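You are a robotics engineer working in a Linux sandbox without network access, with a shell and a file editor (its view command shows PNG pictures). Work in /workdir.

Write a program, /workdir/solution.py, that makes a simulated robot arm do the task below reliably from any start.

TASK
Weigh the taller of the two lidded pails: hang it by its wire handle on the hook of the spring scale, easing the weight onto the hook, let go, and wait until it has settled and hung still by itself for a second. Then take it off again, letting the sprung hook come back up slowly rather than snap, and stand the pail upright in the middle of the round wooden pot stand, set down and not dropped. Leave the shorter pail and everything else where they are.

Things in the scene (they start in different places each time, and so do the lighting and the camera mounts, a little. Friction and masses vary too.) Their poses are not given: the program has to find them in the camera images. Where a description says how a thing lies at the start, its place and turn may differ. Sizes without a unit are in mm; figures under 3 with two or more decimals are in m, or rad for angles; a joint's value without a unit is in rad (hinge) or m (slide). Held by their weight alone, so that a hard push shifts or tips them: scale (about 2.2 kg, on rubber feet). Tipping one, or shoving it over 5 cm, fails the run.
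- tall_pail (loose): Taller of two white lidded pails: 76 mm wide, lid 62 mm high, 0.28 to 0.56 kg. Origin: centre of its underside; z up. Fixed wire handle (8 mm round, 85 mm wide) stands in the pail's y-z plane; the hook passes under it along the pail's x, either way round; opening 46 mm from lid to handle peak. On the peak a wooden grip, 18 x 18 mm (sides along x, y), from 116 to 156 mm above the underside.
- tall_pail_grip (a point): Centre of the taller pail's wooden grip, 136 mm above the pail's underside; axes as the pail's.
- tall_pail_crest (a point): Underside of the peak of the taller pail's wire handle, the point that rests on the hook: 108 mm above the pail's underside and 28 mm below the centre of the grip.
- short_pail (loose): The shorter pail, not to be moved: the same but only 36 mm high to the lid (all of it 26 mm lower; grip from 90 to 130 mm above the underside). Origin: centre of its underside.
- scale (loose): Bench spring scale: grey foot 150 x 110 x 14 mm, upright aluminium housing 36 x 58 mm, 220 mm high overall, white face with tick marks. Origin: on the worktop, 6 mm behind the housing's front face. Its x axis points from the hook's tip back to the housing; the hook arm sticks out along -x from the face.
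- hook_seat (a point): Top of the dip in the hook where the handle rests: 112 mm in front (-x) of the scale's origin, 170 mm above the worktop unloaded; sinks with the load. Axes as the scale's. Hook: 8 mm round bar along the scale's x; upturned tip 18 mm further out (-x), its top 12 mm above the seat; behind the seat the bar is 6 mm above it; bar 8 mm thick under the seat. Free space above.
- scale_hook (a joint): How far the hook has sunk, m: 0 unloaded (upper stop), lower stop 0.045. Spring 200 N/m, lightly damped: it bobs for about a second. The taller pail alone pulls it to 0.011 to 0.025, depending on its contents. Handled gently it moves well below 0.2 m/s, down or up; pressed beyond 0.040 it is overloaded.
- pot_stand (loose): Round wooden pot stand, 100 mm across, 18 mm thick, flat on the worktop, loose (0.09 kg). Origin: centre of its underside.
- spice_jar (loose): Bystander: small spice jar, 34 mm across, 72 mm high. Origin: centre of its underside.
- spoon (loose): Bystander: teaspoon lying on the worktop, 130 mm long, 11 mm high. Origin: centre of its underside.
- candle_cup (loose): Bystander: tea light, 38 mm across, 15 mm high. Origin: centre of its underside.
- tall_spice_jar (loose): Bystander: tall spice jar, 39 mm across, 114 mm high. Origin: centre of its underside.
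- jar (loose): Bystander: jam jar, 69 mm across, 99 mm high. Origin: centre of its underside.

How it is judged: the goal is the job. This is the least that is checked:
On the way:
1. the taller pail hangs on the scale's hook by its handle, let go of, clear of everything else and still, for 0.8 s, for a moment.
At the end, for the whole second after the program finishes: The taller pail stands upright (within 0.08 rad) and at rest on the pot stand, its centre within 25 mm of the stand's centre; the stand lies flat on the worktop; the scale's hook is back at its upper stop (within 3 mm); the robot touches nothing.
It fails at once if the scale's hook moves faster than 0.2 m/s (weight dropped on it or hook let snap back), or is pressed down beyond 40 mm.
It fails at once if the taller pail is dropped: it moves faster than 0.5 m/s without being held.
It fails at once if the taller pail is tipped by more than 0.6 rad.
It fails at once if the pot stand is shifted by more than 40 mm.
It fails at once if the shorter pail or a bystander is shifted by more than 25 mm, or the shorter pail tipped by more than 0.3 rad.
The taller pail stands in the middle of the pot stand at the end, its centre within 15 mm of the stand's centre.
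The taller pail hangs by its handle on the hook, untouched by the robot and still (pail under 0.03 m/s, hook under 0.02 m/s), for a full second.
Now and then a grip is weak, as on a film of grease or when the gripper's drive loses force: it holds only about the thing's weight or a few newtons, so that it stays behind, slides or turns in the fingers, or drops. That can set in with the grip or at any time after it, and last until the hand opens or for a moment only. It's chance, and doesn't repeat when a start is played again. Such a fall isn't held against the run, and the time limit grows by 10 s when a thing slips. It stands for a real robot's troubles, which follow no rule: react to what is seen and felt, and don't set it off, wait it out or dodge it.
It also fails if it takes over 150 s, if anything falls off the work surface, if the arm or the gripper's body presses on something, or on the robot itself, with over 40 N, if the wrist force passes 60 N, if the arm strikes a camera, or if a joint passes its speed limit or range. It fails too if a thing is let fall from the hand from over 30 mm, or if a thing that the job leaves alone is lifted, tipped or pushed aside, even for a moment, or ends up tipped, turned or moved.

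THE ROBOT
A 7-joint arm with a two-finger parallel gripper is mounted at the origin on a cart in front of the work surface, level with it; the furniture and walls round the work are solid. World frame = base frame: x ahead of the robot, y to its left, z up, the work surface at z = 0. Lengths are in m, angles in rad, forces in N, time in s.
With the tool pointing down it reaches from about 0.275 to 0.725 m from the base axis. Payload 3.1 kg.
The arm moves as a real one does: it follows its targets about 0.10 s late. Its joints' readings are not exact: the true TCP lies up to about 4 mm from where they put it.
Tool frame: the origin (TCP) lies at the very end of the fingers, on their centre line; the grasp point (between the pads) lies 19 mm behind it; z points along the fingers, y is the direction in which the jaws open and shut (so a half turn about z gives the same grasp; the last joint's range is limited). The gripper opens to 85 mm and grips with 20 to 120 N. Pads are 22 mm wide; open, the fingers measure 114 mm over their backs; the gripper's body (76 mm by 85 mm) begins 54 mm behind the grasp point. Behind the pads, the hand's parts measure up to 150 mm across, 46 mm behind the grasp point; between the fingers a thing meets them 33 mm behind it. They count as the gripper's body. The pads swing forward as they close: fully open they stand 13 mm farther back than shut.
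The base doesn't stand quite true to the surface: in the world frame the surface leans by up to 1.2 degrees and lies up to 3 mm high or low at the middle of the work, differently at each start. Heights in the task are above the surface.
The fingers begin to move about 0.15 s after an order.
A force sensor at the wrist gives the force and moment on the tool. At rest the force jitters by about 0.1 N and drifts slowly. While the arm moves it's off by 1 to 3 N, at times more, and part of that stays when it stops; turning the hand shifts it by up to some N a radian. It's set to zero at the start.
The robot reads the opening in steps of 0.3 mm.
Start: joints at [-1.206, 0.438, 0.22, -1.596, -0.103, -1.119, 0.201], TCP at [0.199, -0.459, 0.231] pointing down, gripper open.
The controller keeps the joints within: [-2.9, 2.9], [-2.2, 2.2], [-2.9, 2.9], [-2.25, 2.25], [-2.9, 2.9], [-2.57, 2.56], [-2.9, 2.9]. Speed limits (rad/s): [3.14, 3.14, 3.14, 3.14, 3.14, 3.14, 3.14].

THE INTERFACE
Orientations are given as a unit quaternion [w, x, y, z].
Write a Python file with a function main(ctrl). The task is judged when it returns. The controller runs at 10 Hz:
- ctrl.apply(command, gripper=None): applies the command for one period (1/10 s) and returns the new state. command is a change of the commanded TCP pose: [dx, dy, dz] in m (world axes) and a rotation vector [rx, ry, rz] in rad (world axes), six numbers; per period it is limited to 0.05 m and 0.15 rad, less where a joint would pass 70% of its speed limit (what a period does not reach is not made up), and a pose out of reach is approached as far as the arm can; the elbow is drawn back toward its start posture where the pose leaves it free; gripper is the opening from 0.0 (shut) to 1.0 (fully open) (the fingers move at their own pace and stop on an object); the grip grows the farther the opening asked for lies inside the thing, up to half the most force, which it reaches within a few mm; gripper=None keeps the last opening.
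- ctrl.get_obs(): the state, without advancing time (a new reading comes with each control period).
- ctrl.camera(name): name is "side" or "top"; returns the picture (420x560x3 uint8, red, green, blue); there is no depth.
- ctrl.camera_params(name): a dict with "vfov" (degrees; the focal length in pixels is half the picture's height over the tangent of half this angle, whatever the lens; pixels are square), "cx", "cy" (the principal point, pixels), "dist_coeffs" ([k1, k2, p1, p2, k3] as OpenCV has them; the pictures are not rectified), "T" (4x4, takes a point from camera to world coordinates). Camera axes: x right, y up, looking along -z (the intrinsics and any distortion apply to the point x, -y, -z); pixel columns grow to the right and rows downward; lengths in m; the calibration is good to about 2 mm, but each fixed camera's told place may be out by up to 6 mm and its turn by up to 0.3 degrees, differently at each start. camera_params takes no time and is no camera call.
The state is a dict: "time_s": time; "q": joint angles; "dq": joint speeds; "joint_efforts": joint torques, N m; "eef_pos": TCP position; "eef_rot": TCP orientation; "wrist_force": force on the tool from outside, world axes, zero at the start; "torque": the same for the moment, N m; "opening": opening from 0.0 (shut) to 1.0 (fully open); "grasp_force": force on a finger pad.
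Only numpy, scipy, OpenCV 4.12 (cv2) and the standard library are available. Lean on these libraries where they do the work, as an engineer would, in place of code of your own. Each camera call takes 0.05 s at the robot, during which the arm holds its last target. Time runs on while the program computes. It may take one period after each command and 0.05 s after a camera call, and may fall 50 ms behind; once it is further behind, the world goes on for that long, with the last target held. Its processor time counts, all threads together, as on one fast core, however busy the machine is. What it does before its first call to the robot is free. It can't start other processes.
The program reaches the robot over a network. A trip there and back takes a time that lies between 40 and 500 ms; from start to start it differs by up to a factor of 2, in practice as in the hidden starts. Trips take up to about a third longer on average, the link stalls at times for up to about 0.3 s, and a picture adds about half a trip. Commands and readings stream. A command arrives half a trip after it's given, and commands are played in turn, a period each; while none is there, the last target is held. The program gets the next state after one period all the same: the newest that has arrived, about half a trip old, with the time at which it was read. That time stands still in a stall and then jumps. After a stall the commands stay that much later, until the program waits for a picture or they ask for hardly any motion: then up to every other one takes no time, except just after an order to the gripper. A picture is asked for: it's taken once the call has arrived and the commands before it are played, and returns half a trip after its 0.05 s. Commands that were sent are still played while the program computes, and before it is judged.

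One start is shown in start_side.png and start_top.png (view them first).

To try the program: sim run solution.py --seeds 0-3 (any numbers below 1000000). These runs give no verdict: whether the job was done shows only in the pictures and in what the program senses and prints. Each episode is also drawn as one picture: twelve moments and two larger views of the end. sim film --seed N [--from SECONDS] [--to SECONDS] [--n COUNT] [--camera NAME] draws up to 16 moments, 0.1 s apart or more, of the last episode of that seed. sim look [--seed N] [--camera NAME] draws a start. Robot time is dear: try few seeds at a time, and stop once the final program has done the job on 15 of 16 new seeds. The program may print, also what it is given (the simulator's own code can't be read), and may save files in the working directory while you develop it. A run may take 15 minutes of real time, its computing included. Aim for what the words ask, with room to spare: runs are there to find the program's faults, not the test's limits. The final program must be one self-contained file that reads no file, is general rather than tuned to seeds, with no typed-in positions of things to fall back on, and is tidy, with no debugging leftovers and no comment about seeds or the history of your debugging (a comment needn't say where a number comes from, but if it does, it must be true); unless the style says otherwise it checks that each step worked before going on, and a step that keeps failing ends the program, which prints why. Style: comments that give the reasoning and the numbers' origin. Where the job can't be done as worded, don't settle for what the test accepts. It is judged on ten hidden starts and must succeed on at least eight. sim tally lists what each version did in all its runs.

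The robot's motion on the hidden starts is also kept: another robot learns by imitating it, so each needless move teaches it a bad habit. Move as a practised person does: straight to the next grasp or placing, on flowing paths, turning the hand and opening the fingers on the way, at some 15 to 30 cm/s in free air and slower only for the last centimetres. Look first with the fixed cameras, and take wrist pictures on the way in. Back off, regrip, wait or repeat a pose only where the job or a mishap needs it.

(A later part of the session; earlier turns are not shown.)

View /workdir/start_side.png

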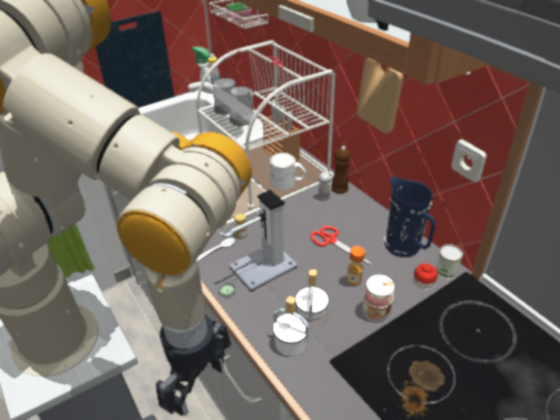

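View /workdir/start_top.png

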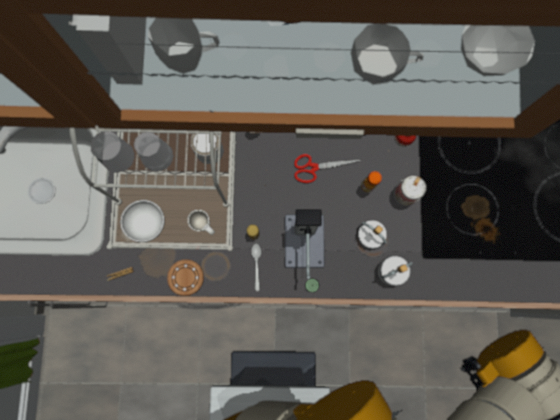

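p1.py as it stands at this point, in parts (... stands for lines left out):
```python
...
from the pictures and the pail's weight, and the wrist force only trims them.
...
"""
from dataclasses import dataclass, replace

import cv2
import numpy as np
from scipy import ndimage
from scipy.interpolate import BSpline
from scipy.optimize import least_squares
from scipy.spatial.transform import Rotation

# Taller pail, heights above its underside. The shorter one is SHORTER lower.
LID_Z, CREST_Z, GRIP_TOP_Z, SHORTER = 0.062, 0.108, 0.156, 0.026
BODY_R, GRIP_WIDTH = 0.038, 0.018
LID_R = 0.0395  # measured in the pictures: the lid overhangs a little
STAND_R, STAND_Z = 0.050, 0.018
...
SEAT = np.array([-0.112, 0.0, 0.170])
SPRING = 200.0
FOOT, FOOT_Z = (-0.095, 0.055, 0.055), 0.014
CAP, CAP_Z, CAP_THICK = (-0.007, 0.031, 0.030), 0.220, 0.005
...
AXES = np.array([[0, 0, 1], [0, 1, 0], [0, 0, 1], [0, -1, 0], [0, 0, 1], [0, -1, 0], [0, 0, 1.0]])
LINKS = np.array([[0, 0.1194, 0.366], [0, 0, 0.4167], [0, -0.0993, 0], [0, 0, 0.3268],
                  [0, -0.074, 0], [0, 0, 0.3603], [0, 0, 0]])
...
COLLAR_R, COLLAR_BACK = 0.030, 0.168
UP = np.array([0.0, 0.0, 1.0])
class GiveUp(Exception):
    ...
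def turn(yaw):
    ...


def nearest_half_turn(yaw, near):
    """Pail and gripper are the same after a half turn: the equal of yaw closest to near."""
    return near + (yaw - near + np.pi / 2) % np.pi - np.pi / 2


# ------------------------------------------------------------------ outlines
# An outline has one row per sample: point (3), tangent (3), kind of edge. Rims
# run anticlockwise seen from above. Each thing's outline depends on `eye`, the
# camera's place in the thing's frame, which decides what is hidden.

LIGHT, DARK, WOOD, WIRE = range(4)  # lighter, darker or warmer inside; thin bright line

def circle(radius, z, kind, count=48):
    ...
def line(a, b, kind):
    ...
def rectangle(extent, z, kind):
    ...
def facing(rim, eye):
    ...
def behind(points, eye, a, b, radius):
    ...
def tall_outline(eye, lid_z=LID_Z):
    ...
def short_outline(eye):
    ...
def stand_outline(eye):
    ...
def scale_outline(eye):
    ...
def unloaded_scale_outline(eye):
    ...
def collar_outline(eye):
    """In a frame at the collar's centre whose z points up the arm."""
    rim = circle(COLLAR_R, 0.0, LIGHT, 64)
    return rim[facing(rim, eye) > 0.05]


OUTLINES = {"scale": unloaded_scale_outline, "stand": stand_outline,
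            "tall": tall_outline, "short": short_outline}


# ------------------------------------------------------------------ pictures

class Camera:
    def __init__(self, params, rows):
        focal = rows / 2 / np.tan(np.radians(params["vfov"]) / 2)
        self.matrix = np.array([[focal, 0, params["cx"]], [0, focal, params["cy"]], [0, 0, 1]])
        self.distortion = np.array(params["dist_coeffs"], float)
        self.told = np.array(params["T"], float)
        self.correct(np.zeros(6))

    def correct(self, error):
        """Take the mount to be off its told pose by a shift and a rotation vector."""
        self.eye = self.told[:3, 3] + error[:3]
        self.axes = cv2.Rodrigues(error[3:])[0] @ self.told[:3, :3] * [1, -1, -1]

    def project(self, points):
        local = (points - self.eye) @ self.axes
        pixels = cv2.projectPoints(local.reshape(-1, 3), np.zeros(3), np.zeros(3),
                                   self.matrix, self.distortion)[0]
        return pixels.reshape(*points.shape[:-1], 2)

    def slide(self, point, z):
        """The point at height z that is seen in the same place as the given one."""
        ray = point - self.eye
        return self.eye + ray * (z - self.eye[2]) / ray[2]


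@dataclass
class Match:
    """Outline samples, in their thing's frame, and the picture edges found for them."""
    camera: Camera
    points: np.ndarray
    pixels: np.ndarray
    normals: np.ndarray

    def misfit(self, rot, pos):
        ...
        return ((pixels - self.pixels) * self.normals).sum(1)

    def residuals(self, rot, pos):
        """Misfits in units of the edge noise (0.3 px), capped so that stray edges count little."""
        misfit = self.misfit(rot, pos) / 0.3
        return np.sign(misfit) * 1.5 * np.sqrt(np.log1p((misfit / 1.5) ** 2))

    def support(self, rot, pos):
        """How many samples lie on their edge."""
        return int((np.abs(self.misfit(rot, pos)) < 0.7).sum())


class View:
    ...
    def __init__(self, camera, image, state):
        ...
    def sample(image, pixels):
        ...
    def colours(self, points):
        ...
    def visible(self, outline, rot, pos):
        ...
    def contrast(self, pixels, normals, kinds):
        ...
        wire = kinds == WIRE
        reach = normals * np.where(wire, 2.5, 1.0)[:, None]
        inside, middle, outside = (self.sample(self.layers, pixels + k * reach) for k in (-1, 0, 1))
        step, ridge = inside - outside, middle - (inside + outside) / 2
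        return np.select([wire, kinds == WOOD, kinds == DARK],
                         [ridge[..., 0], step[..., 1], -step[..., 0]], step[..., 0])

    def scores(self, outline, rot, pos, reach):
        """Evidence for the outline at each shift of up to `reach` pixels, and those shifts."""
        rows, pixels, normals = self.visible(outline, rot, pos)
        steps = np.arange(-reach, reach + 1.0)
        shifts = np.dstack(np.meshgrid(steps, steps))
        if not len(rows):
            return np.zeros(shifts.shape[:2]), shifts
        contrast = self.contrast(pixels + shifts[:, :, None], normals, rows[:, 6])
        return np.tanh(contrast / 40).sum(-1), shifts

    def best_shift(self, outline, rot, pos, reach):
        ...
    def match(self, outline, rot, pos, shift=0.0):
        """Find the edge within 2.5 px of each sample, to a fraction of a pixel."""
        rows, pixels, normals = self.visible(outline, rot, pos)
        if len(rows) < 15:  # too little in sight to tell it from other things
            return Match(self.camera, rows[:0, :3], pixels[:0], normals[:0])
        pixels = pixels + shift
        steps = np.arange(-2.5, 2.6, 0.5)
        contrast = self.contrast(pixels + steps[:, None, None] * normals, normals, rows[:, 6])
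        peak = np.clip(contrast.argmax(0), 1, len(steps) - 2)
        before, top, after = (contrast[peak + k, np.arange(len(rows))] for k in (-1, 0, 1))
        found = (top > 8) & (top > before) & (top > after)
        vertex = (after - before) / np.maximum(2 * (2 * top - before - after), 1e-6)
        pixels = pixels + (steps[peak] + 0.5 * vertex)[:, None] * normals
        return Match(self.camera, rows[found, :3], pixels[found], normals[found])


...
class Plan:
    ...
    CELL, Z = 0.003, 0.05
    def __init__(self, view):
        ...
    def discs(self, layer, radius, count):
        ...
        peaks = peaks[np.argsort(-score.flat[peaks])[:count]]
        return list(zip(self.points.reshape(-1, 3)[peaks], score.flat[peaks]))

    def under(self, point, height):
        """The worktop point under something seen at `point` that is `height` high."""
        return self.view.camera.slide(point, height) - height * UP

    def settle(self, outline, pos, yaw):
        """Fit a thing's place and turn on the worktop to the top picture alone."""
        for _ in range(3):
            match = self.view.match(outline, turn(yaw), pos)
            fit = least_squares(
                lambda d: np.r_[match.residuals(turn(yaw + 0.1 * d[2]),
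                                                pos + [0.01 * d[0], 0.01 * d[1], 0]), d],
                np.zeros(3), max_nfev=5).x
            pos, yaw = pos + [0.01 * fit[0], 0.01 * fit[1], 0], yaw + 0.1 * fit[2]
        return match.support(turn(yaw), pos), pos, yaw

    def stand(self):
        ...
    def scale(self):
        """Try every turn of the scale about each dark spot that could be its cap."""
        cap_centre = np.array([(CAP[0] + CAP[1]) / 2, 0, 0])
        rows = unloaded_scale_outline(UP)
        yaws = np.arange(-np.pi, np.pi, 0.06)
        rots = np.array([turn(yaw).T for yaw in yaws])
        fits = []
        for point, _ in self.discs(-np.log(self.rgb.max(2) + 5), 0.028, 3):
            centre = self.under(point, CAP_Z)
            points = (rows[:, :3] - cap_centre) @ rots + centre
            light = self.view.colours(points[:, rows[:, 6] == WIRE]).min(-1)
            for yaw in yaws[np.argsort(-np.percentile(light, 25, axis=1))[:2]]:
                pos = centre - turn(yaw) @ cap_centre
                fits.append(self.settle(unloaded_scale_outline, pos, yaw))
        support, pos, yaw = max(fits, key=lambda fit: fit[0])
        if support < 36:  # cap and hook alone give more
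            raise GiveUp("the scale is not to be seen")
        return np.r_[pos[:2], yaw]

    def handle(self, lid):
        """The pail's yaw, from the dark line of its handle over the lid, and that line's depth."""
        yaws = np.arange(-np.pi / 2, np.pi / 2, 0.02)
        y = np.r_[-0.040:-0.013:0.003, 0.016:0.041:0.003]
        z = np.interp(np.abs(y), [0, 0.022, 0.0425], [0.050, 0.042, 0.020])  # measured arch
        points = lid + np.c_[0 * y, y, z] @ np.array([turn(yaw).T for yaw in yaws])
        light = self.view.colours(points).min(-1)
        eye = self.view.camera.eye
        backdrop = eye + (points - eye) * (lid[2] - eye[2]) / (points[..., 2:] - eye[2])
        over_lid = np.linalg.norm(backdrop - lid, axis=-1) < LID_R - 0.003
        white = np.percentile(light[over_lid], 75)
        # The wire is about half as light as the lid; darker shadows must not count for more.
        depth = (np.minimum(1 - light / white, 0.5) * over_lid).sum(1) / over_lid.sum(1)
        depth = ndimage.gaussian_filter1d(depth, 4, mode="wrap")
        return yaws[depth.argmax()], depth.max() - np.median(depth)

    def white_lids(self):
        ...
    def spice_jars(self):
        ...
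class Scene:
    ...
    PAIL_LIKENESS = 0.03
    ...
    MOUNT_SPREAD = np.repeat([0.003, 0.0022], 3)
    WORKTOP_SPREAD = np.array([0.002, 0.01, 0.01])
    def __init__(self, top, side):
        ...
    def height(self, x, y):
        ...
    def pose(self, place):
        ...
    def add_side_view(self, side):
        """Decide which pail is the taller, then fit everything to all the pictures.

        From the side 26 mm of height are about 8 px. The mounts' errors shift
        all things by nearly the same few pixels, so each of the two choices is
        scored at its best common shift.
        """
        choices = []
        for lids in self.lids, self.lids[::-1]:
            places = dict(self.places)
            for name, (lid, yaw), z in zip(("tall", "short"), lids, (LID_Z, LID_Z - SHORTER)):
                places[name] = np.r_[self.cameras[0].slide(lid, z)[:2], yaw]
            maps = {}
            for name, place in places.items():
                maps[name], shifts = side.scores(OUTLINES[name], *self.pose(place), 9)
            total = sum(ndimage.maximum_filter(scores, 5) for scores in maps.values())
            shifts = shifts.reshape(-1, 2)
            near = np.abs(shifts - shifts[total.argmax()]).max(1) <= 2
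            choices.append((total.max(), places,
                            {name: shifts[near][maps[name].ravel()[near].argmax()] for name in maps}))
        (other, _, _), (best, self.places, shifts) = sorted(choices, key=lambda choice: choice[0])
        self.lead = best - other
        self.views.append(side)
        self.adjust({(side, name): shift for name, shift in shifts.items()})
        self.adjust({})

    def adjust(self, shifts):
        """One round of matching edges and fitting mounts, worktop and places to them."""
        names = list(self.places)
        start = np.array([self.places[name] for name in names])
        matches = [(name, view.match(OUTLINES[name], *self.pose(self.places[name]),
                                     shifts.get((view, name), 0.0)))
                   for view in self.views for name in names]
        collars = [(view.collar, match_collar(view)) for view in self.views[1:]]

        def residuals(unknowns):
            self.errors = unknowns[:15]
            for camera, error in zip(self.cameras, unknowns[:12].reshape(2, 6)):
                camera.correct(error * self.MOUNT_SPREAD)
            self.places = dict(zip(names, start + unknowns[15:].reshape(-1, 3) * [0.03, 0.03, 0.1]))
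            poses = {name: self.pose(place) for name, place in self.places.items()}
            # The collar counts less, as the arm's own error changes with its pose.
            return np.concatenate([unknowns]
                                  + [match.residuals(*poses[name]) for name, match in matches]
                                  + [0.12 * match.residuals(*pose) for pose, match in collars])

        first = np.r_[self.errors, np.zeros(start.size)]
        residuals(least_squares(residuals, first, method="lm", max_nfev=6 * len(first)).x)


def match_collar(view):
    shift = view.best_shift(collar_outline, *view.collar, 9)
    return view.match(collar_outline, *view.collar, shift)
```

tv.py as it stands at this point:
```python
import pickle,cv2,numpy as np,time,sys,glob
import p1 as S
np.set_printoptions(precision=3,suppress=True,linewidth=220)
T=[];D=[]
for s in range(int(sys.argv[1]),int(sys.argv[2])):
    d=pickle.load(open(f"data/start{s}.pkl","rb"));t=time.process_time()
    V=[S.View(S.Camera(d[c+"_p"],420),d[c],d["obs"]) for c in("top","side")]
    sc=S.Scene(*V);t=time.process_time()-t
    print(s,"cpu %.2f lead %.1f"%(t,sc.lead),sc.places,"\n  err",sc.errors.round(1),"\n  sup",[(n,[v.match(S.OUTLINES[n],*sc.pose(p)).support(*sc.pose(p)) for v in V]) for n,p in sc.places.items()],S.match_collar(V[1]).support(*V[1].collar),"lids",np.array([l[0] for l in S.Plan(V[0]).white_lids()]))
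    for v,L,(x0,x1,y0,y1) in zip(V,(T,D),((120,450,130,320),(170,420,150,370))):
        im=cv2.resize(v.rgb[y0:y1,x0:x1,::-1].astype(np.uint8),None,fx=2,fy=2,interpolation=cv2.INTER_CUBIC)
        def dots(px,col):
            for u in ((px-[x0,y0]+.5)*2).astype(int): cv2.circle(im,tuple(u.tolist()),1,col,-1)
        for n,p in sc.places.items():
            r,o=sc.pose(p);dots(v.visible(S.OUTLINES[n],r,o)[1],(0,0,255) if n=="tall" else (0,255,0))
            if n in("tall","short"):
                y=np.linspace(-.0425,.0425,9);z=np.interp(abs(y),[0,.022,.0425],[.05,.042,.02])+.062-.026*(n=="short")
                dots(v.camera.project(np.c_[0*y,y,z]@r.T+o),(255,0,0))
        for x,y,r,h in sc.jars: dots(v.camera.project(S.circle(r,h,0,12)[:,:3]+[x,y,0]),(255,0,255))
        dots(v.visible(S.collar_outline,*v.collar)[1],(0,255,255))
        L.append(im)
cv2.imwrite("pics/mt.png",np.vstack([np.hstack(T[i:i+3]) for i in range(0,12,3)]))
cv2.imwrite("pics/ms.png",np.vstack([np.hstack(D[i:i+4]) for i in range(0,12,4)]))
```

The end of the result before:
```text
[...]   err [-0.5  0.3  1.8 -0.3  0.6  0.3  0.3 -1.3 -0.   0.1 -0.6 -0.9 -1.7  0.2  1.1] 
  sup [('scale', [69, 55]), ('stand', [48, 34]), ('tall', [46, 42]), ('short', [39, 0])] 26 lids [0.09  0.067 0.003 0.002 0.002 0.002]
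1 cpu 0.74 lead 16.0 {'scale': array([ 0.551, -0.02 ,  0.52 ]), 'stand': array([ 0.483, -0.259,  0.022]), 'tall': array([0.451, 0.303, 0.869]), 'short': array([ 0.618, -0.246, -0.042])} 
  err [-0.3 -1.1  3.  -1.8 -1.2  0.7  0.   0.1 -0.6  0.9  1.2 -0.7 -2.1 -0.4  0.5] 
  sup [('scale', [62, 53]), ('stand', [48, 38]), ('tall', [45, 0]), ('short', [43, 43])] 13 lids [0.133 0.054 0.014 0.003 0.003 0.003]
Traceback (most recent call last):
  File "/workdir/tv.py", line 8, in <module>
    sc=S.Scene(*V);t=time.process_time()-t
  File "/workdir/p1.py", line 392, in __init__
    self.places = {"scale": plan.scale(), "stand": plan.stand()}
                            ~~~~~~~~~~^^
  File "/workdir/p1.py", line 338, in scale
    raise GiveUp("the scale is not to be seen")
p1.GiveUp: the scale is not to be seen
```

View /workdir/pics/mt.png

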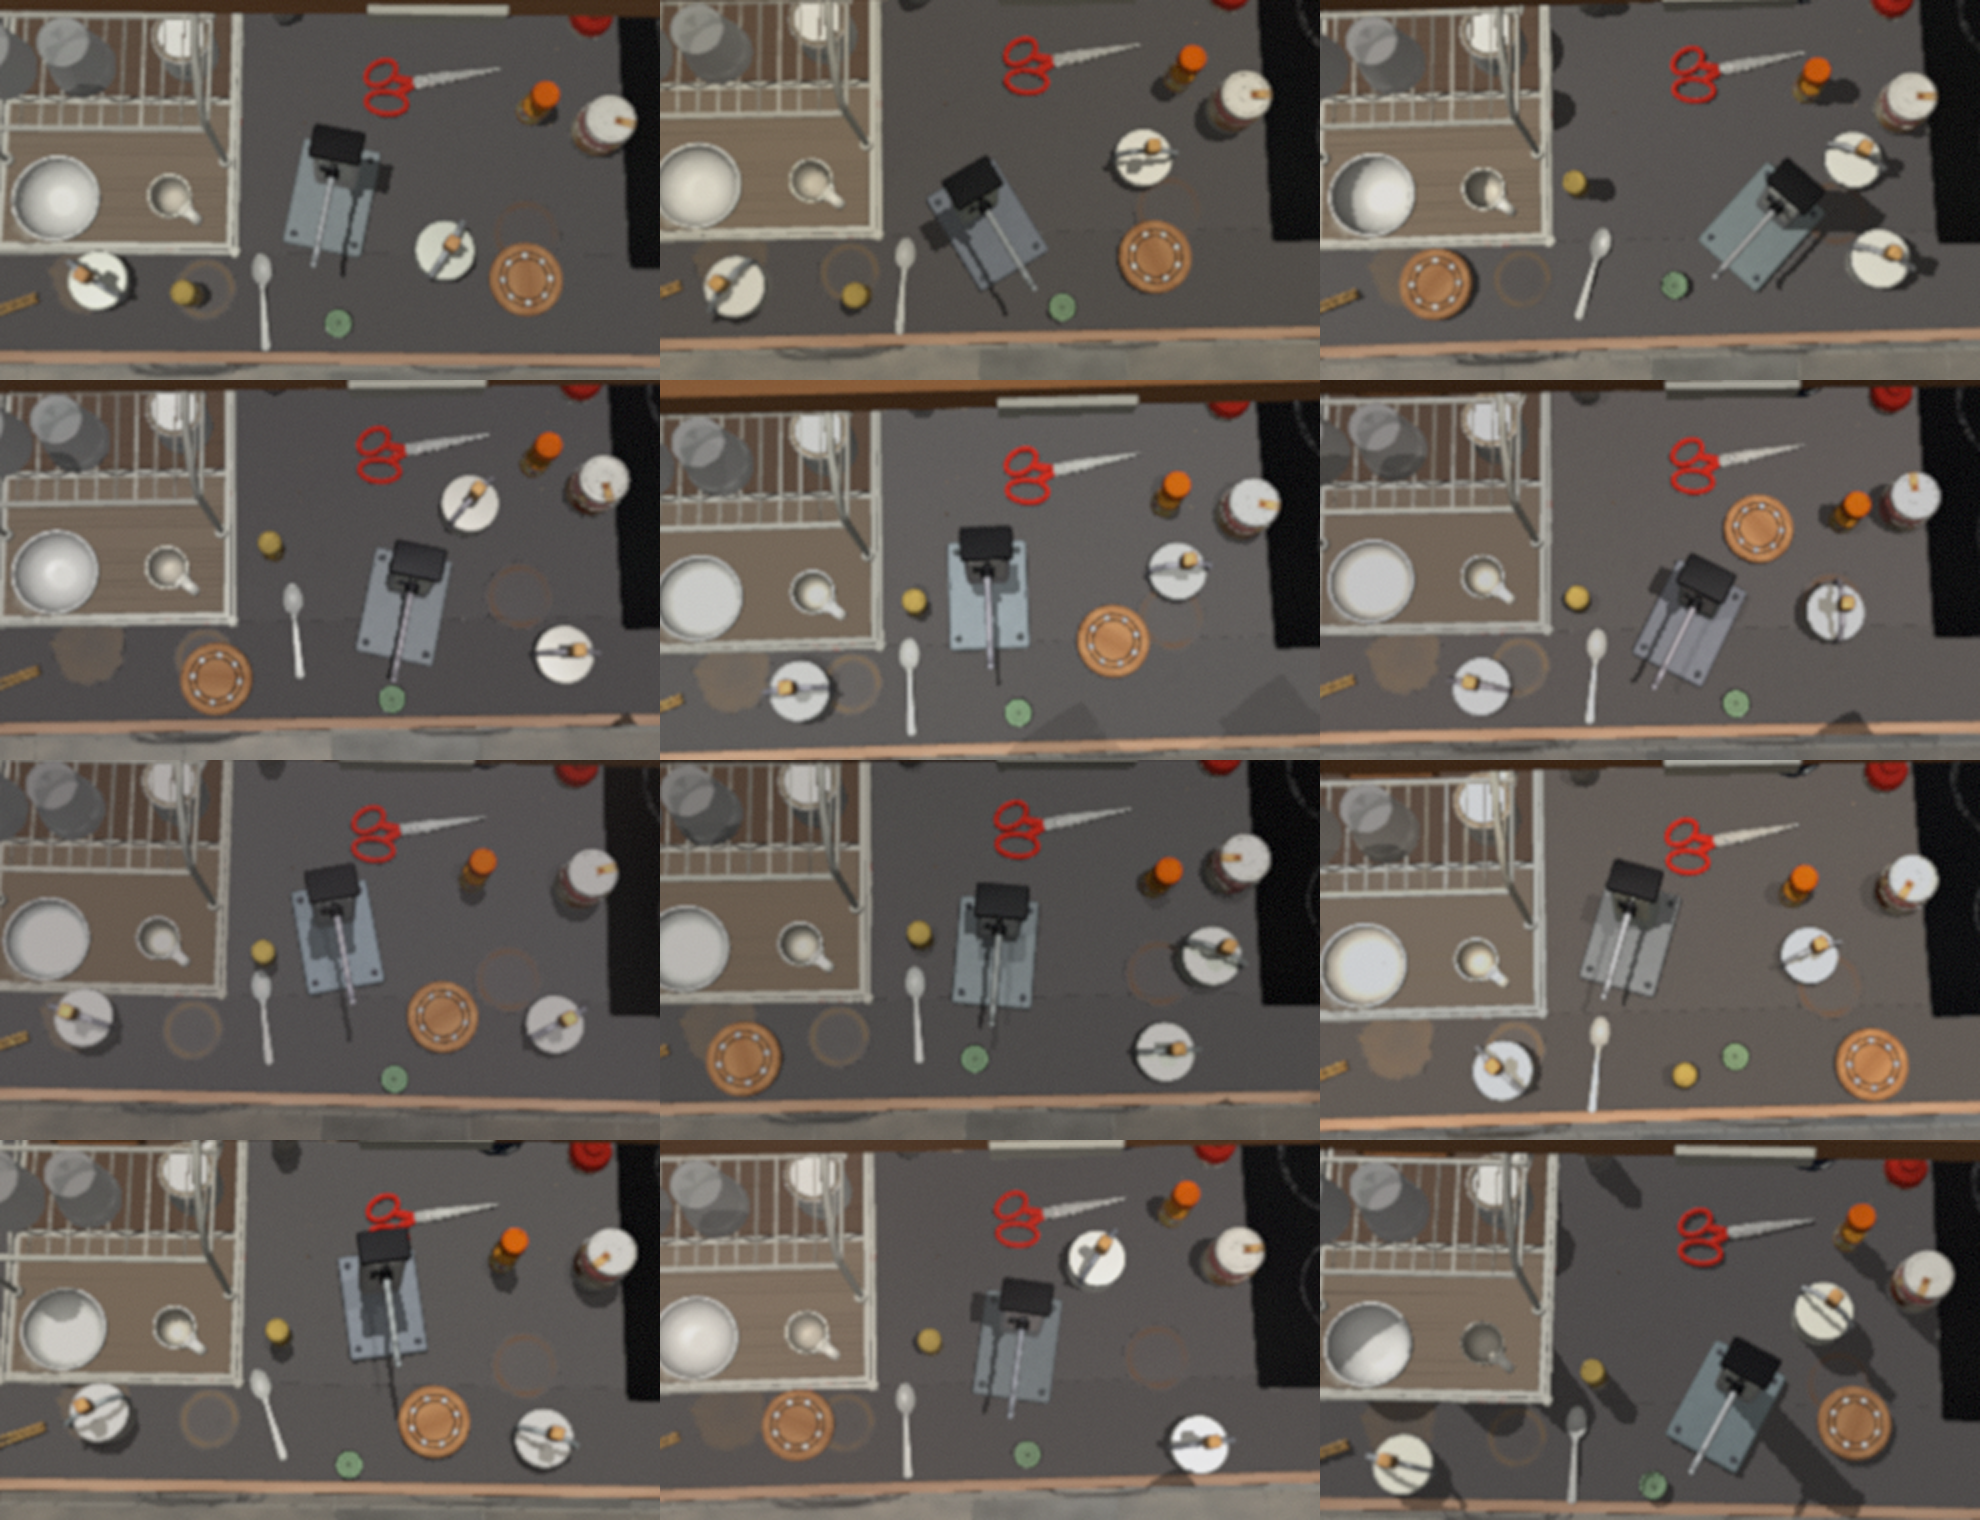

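```bash
cd /workdir; python3 - <<'E'
s=open("p1.py").read()
a=s.index('        """Try every turn of the scale'); b=s.index("    def handle(self")
s=s[:a]+'''        """Try the scale's turns about each dark spot that could be its cap, clearest first."""
        cap_centre = np.array([(CAP[0] + CAP[1]) / 2, 0, 0])
        for point, _ in self.discs(-np.log(self.rgb.max(2) + 5), 0.028, 5):
            tries = []
            for yaw in np.arange(-np.pi, np.pi, 0.08):
                pos = self.under(point, CAP_Z) - turn(yaw) @ cap_centre
                # A shadow beside the cap can draw the dark spot some pixels off it.
                scores, shifts = self.view.scores(unloaded_scale_outline, turn(yaw), pos, 8, 2)
                tries.append((scores.max(), pos, yaw, shifts.reshape(-1, 2)[scores.argmax()]))
            _, *best = max(tries, key=lambda one: one[0])
            support, pos, yaw = self.settle(unloaded_scale_outline, *best)
            if support > 45:  # of about 75 samples
                return np.r_[pos[:2], yaw]
        raise GiveUp("the scale is not to be seen")

'''+s[b:]
s=s.replace("def scores(self, outline, rot, pos, reach):","def scores(self, outline, rot, pos, reach, stride=1):").replace("np.arange(-reach, reach + 1.0)","np.arange(-reach, reach + 1.0, stride)")
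s=s.replace("def settle(self, outline, pos, yaw):","def settle(self, outline, pos, yaw, first_shift=0.0):").replace('''        for _ in range(3):
            match = self.view.match(outline, turn(yaw), pos)''','''        for shift in first_shift, 0.0, 0.0:
            match = self.view.match(outline, turn(yaw), pos, shift)''').replace("np.zeros(3), max_nfev=5).x","np.zeros(3), ftol=0.003).x")
s=s.replace('method="lm", max_nfev=6 * len(first)','ftol=0.001')
open("p1.py","w").write(s)
E
export OMP_NUM_THREADS=1; python3 tv.py 0 12
cat > cal.py <<'E'
# joint calibration of model sizes over many starts (Gauss-Newton on fixed matches)
import pickle,numpy as np,sys,p1 as S
np.set_printoptions(precision=2,suppress=True,linewidth=220)
N="lidr bodyr lidz standr standz f0 f1 fy fz c0 c1 cy cthick barz colr colb".split()
def mod(name,P,g):
    P=P.copy();g=dict(zip(N,g*1e-3));z=P[:,2].copy()
    def rad(m,d): P[m,:2]*=(1+d/np.hypot(*P[m,:2].T))[:,None]
    def rect(m,E,a,b,c):
        x,y=P[:,0].copy(),P[:,1].copy();P[m&np.isclose(x,E[0]),0]+=a;P[m&np.isclose(x,E[1]),0]+=b;k=m&np.isclose(abs(y),E[2]);P[k,1]+=c*np.sign(y[k])
    if name in("tall","short"): rad(z>0.01,g["lidr"]);rad(z<.01,g["bodyr"]);P[z>.01,2]+=g["lidz"]
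    if name=="stand": rad(z>-1,g["standr"]);P[:,2]+=g["standz"]
    if name=="collar": rad(z>-1,g["colr"]);P[:,2]+=g["colb"]
    if name=="scale":
        rect(z<.05,S.FOOT,g["f0"],g["f1"],g["fy"]);P[z<.05,2]+=g["fz"];rect(z>.2,S.CAP,g["c0"],g["c1"],g["cy"]);P[(z>.2)&(z<.2199),2]-=g["cthick"];P[(z>.1)&(z<.2),2]+=g["barz"]
    return P
H=np.eye(len(N))/9;b=np.zeros(len(N));E=[]
for s in range(int(sys.argv[1])):
    d=pickle.load(open(f"data/start{s}.pkl","rb"))
    V=[S.View(S.Camera(d[c+"_p"],420),d[c],d["obs"]) for c in("top","side")];sc=S.Scene(*V);E.append(sc.errors.copy())
    names=list(sc.places);st=np.array([sc.places[n] for n in names])
    M=[(n,v.match(S.OUTLINES[n],*sc.pose(sc.places[n]))) for v in V for n in names]+[("collar",S.match_collar(V[1]))]
    def res(u):
        sc.errors=u[:15]
        for c,e in zip(sc.cameras,u[:12].reshape(2,6)): c.correct(e*sc.MOUNT_SPREAD)
        po={n:sc.pose(p) for n,p in zip(names,st+u[15:27].reshape(-1,3)*[.03,.03,.1])};po["collar"]=V[1].collar
        return np.concatenate([u[:27]]+[S.replace(m,points=mod(n,m.points,u[27:])).residuals(*po[n])*(.3 if n=="collar" else 1) for n,m in M])
    u=np.r_[sc.errors,np.zeros(12+len(N))];r=res(u);J=np.array([(res(u+e*1e-4)-r)/1e-4 for e in np.eye(len(u))]).T
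    A,B=J[:,:27],J[:,27:];B=B-A@np.linalg.lstsq(A,B,rcond=None)[0];H+=B.T@B;b+=B.T@r
print(dict(zip(N,(-np.linalg.solve(H,b)).round(2).tolist())));print(np.sqrt(np.diag(np.linalg.inv(H))));print(np.mean(E,0),np.std(E,0))
E
python3 cal.py 12
```

View /workdir/pics/mt.png

```text
0 cpu 0.56 lead 32.6 {'scale': array([ 0.619, -0.016, -0.211]), 'stand': array([ 0.485, -0.277, -0.006]), 'tall': array([ 0.52 , -0.162,  1.12 ]), 'short': array([ 0.481,  0.303, -0.382])} 
  err [-0.5  0.2  2.  -0.2  0.6  0.3  0.3 -1.2 -0.  -0.  -0.6 -0.8 -1.8  0.2  1. ] 
  sup [('scale', [66, 56]), ('stand', [48, 34]), ('tall', [46, 42]), ('short', [39, 0])] 26 lids [0.09  0.077 0.003 0.002 0.002 0.001]
1 cpu 0.51 lead 23.5 {'scale': array([ 0.551, -0.02 ,  0.52 ]), 'stand': array([ 0.483, -0.259, -0.037]), 'tall': array([0.451, 0.303, 0.872]), 'short': array([ 0.618, -0.246,  0.292])} 
  err [-0.3 -1.1  2.9 -1.8 -1.2  0.7 -0.   0.1 -0.5  0.9  1.1 -0.7 -2.1 -0.3  0.5] 
  sup [('scale', [61, 54]), ('stand', [48, 38]), ('tall', [45, 0]), ('short', [44, 46])] 7 lids [0.134 0.079 0.014 0.003 0.003 0.003]
2 cpu 0.50 lead 61.2 {'scale': array([ 0.553, -0.188, -0.773]), 'stand': array([ 0.47 ,  0.281, -0.351]), 'tall': array([ 0.484, -0.325, -0.348]), 'short': array([ 0.624, -0.302, -0.372])} 
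  err [-0.8  0.4  0.8 -0.2 -0.6  0.5  0.7 -0.9 -0.3 -0.2  0.9 -1.  -0.6  0.5  1.1] 
  sup [('scale', [70, 49]), ('stand', [48, 0]), ('tall', [46, 48]), ('short', [43, 47])] 5 lids [0.131 0.131 0.004 0.003 0.003 0.   ]
Traceback (most recent call last):
  File "/workdir/tv.py", line 8, in <module>
    sc=S.Scene(*V);t=time.process_time()-t
  File "/workdir/p1.py", line 389, in __init__
    self.places = {"scale": plan.scale(), "stand": plan.stand()}
                            ~~~~~~~~~~^^
  File "/workdir/p1.py", line 336, in scale
    raise GiveUp("the scale is not to be seen")
p1.GiveUp: the scale is not to be seen
Traceback (most recent call last):
  File "/workdir/cal.py", line 19, in <module>
    V=[S.View(S.Camera(d[c+"_p"],420),d[c],d["obs"]) for c in("top","side")];sc=S.Scene(*V);E.append(sc.errors.copy())
                                                                                ~~~~~~~^^^^
  File "/workdir/p1.py", line 389, in __init__
    self.places = {"scale": plan.scale(), "stand": plan.stand()}
                            ~~~~~~~~~~^^
  File "/workdir/p1.py", line 336, in scale
    raise GiveUp("the scale is not to be seen")
p1.GiveUp: the scale is not to be seen
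```

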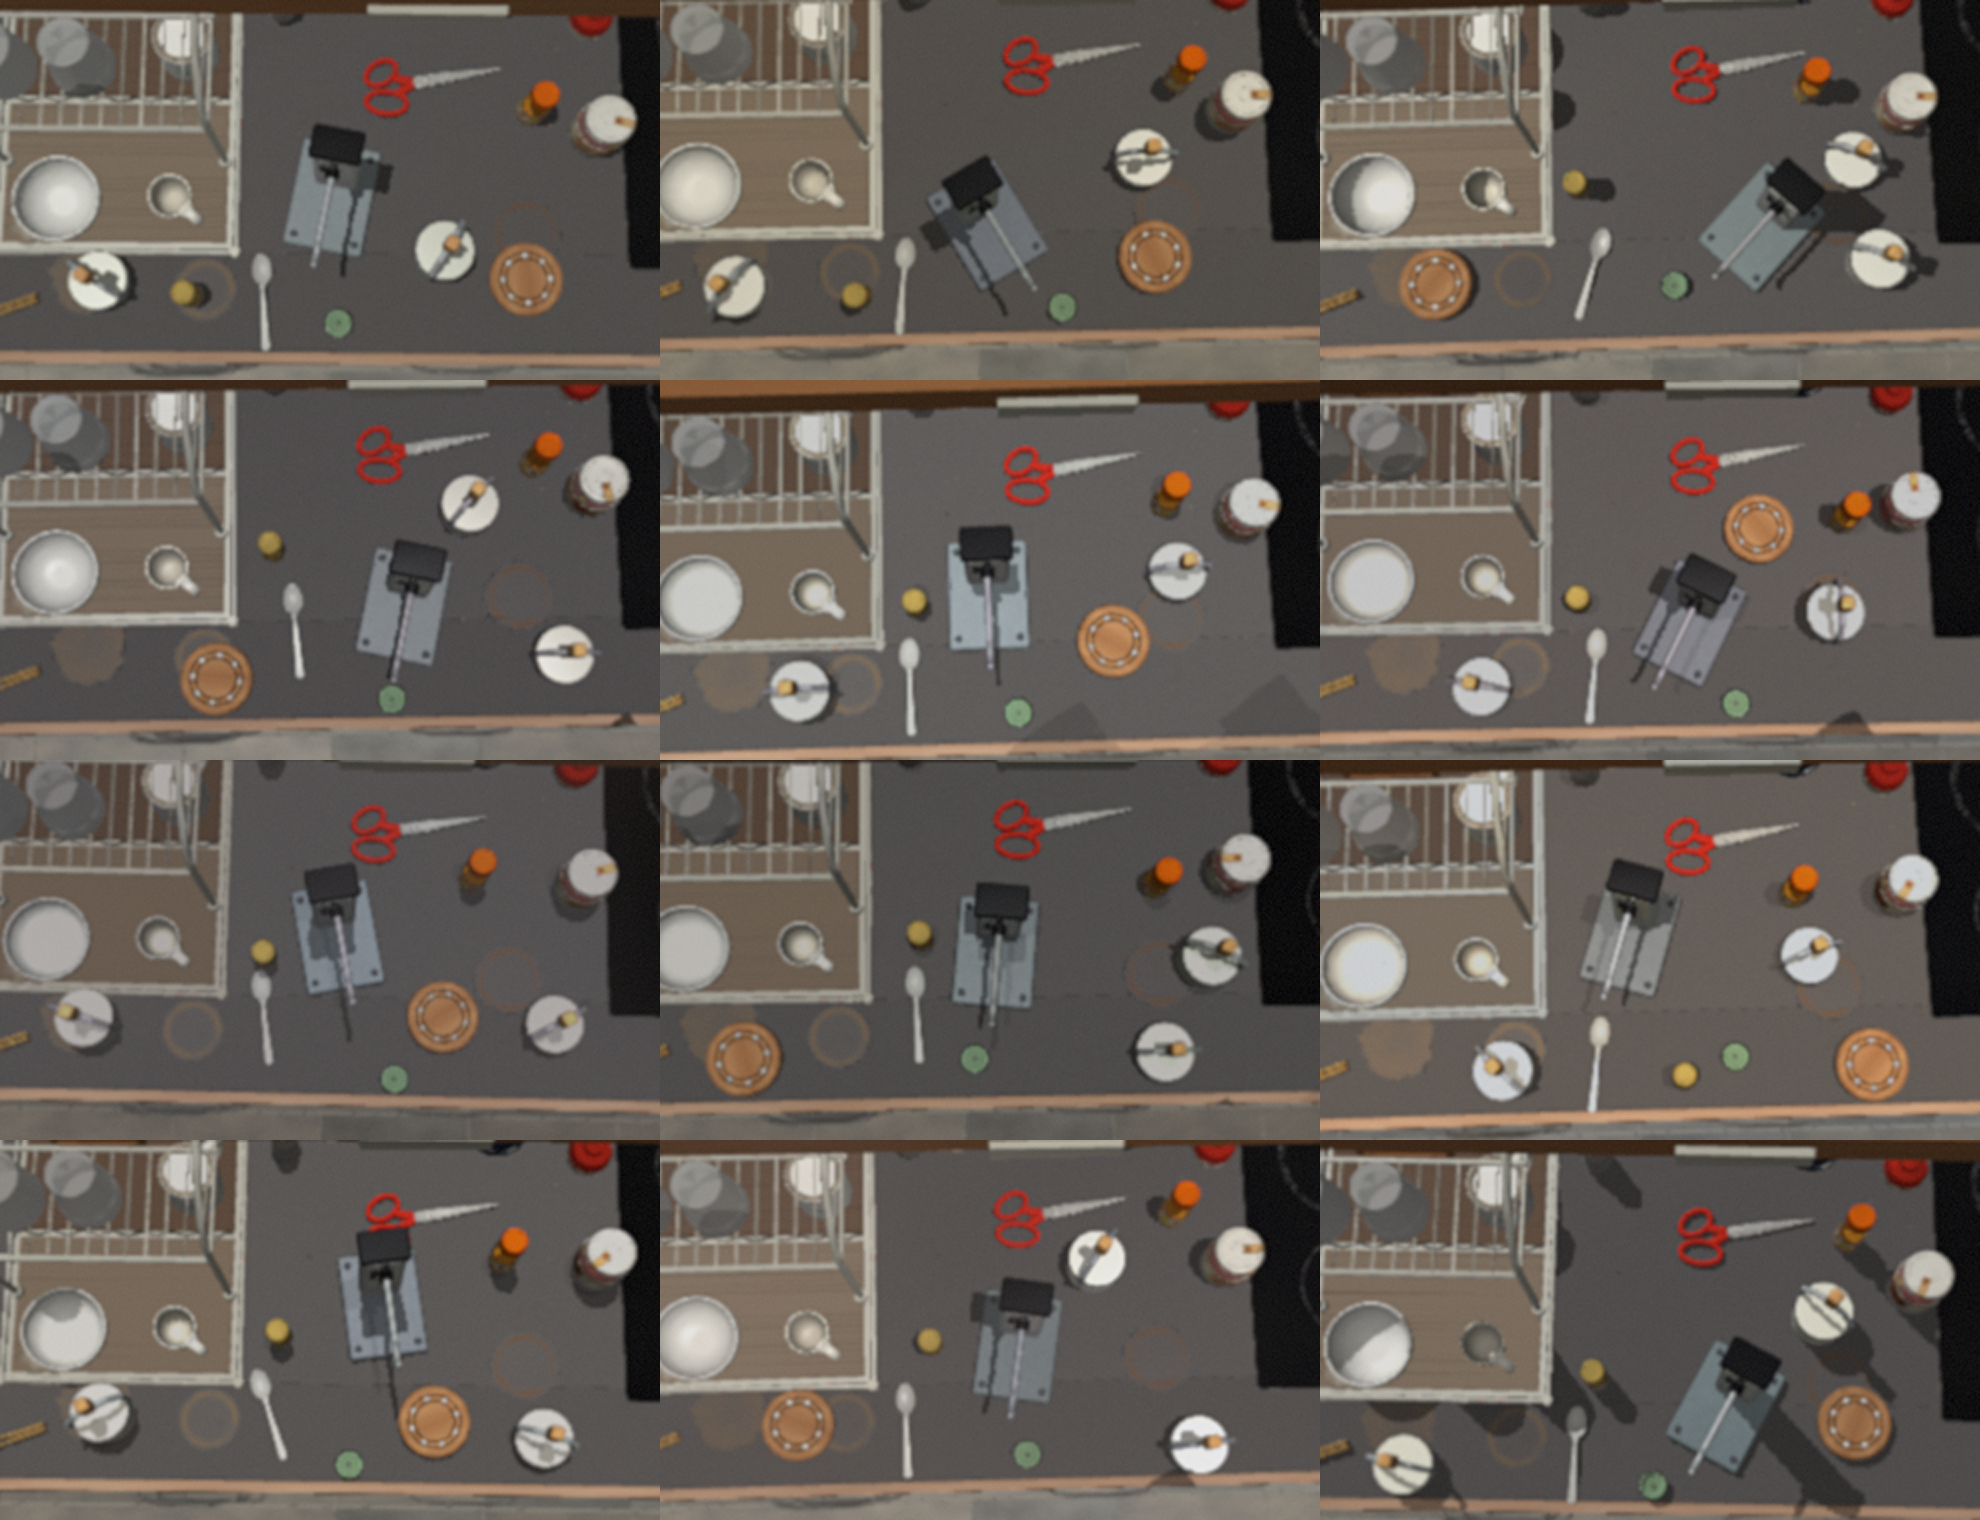

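```bash
cd /workdir; python3 - <<'E'
s=open("p1.py").read()
a=s.index('        """Misfits in units'); b=s.index("    def support(")
s=s[:a]+'''        return self.misfit(rot, pos) * self.weights

'''+s[b:]
s=s.replace("    normals: np.ndarray\n","    normals: np.ndarray\n    weights: np.ndarray\n").replace("pixels[:0], normals[:0])","pixels[:0], normals[:0], np.zeros(0))")
s=s.replace('''        pixels = pixels + (steps[peak] + 0.5 * vertex)[:, None] * normals
        return Match(self.camera, rows[found, :3], pixels[found], normals[found])''','''        offsets = steps[peak] + 0.5 * vertex
        pixels = pixels + offsets[:, None] * normals
        # An edge is good to about 0.3 px; one far from where it was expected may be a stray.
        weights = 1 / np.hypot(0.3, 0.6 * offsets)
        return Match(self.camera, rows[found, :3], pixels[found], normals[found], weights[found])''')
s=s.replace("for shift in first_shift, 0.0, 0.0:","for shift in first_shift, 0.0, 0.0, 0.0:")
s=s.replace('''            fit = least_squares(
                lambda d: np.r_[match.residuals(turn(yaw + 0.1 * d[2]),
                                                pos + [0.01 * d[0], 0.01 * d[1], 0]), d],
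                np.zeros(3), ftol=0.003).x''','''            fit = solve(lambda d: np.r_[d, match.residuals(
                turn(yaw + 0.1 * d[2]), pos + [0.01 * d[0], 0.01 * d[1], 0])], np.zeros(3))''')
s=s.replace('''# ------------------------------------------------------------------ outlines''','''def solve(residuals, start):
    """One Gauss-Newton step, which is enough for the nearly linear fits to edges."""
    return start - np.linalg.lstsq(approx_fprime(start, residuals, 1e-5), residuals(start))[0]


# ------------------------------------------------------------------ outlines''').replace("import least_squares","import approx_fprime, least_squares")
s=s.replace('''            self.places = dict(zip(names, start + unknowns[15:].reshape(-1, 3) * [0.03, 0.03, 0.1]))''','''            self.places = dict(zip(names, start + unknowns[15:].reshape(-1, 3) * spread))''')
s=s.replace('''        matches = [(name''','''        # Only the scale's outline shows a yaw; the others are round.
        spread = [(0.03, 0.03, 0.1 * (name == "scale")) for name in names]
        matches = [(name''')
s=s.replace('''        first = np.r_[self.errors, np.zeros(start.size)]
        residuals(least_squares(residuals, first, ftol=0.001).x)''','''        residuals(solve(residuals, np.r_[self.errors, np.zeros(start.size)]))''')
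s=s.replace("        self.adjust({})\n","        for _ in range(3):\n            self.adjust({})\n")
open("p1.py","w").write(s)
E
export OMP_NUM_THREADS=1; python3 tv.py 0 12 && python3 cal.py 12
```

```text
0 cpu 0.34 lead 32.2 {'scale': array([ 0.621, -0.014, -0.205]), 'stand': array([ 0.487, -0.277,  0.   ]), 'tall': array([ 0.522, -0.161,  1.109]), 'short': array([ 0.482,  0.307, -0.391])} 
  err [-0.9  0.6  4.   0.1 -0.   0.5  0.5 -1.3  0.1 -0.  -0.1 -1.2 -3.1 -0.5  1. ] 
  sup [('scale', [65, 53]), ('stand', [48, 34]), ('tall', [46, 42]), ('short', [41, 0])] 29 lids [0.089 0.087 0.003 0.003 0.002 0.002]
1 cpu 0.35 lead 17.7 {'scale': array([ 0.552, -0.019,  0.52 ]), 'stand': array([ 0.484, -0.259,  0.   ]), 'tall': array([0.451, 0.305, 0.869]), 'short': array([ 0.619, -0.246,  0.769])} 
  err [-0.6 -1.   4.1 -1.7 -1.8  0.9  0.1 -0.4 -0.3  1.   1.5 -1.1 -3.2 -1.1  0.1] 
  sup [('scale', [59, 54]), ('stand', [48, 35]), ('tall', [45, 0]), ('short', [44, 44])] 26 lids [0.127 0.056 0.012 0.004 0.003 0.002]
2 cpu 0.33 lead 61.9 {'scale': array([ 0.551, -0.19 , -0.77 ]), 'stand': array([0.468, 0.281, 0.   ]), 'tall': array([ 0.482, -0.328, -0.351]), 'short': array([ 0.622, -0.304, -0.371])} 
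  err [-0.9  0.3  2.5 -0.5  0.3  0.5 -0.1 -1.4 -1.2 -0.4  0.4 -0.9 -1.5  0.   1. ] 
  sup [('scale', [71, 55]), ('stand', [48, 0]), ('tall', [46, 47]), ('short', [43, 47])] 20 lids [0.137 0.1   0.004 0.004 0.002 0.   ]
Traceback (most recent call last):
  File "/workdir/tv.py", line 8, in <module>
    sc=S.Scene(*V);t=time.process_time()-t
  File "/workdir/p1.py", line 394, in __init__
    self.places = {"scale": plan.scale(), "stand": plan.stand()}
                            ~~~~~~~~~~^^
  File "/workdir/p1.py", line 341, in scale
    raise GiveUp("the scale is not to be seen")
p1.GiveUp: the scale is not to be seen
```

```bash
cd /workdir; export OMP_NUM_THREADS=1; python3 cal.py 3; python3 - <<'E'
import pickle,numpy as np,p1 as S,cv2
np.set_printoptions(precision=3,suppress=True,linewidth=220)
d=pickle.load(open("data/start3.pkl","rb"));v=S.View(S.Camera(d["top_p"],420),d["top"],d["obs"]);p=S.Plan(v)
print(p.discs(-np.log(p.rgb.max(2)+5),.028,5),p.rgb.min())
o=p.settle
def f(*a):
    r=o(*a);print(a[1:],r);return r
p.settle=f
try:p.scale()
except Exception as e:print(e)
out=[]
for s in range(12):
    d=pickle.load(open(f"data/start{s}.pkl","rb"));v=S.View(S.Camera(d["top_p"],420),d["top"],d["obs"]);p=S.Plan(v)
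    for l,pos,yaw in p.white_lids()[:2]:
        c=v.camera.project(pos+[0,0,.08]).astype(int)-23
        im=cv2.resize(d["top"][c[1]:c[1]+46,c[0]:c[0]+46,::-1],None,fx=7,fy=7,interpolation=cv2.INTER_CUBIC)
        y=np.linspace(-.0425,.0425,9);z=np.interp(abs(y),[0,.022,.0425],[.05,.042,.02])+.062
        for u in ((v.camera.project(np.c_[0*y,y,z]@S.turn(yaw).T+pos)-c+.5)*7).astype(int): cv2.circle(im,tuple(u.tolist()),2,(0,0,255),-1)
        out.append(im)
cv2.imwrite("pics/z.png",np.vstack([np.hstack(out[i:i+6]) for i in range(0,24,6)]))
E
```

View /workdir/pics/z.png

```text
{'lidr': -0.58, 'bodyr': -5.83, 'lidz': 3.65, 'standr': -0.5, 'standz': 2.58, 'f0': 0.29, 'f1': -1.8, 'fy': -0.96, 'fz': 1.82, 'c0': -0.28, 'c1': 1.74, 'cy': 1.21, 'cthick': 0.28, 'barz': 5.47, 'colr': -1.38, 'colb': 4.27}
[0.07 0.55 0.52 0.1  0.65 1.51 1.53 0.12 0.61 1.52 1.52 0.22 0.6  0.51 0.53 1.74]
[-0.8  -0.03  3.51 -0.71 -0.5   0.66  0.18 -1.04 -0.49  0.19  0.57 -1.07 -2.61 -0.5   0.67] [0.15 0.69 0.7  0.74 0.89 0.21 0.28 0.44 0.55 0.62 0.67 0.14 0.75 0.45 0.42]
[(array([ 0.25, -0.56,  0.05]), np.float32(0.632102)), (array([ 0.523, -0.437,  0.05 ]), np.float32(0.308789)), (array([ 0.406, -0.326,  0.05 ]), np.float32(0.2788267)), (array([ 0.793, -0.44 ,  0.05 ]), np.float32(0.25229073)), (array([ 0.571, -0.125,  0.05 ]), np.float32(0.22324276))] 0.018070519
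(array([ 0.275, -0.496, -0.   ]), np.float64(-3.141592653589793), array([-6., -6.])) (12, array([ 0.29 , -0.484, -0.   ]), np.float64(-3.138763993506188))
(array([ 0.497, -0.378, -0.   ]), np.float64(-1.0615926535897913), array([ 0., -6.])) (6, array([ 0.511, -0.381, -0.   ]), np.float64(-1.0714231841852648))
(array([ 0.412, -0.292, -0.   ]), np.float64(3.0984073464102124), array([6., 0.])) (23, array([ 0.411, -0.311, -0.   ]), np.float64(3.116762724335461))
(array([ 0.749, -0.398, -0.   ]), np.float64(2.538407346410212), array([2., 2.])) (16, array([ 0.743, -0.403, -0.   ]), np.float64(2.5639806291732548))
(array([ 0.533, -0.113, -0.   ]), np.float64(-0.1815926535897905), array([ 4., -8.])) (39, array([ 0.554, -0.126, -0.   ]), np.float64(-0.1928319397996556))
the scale is not to be seen
```

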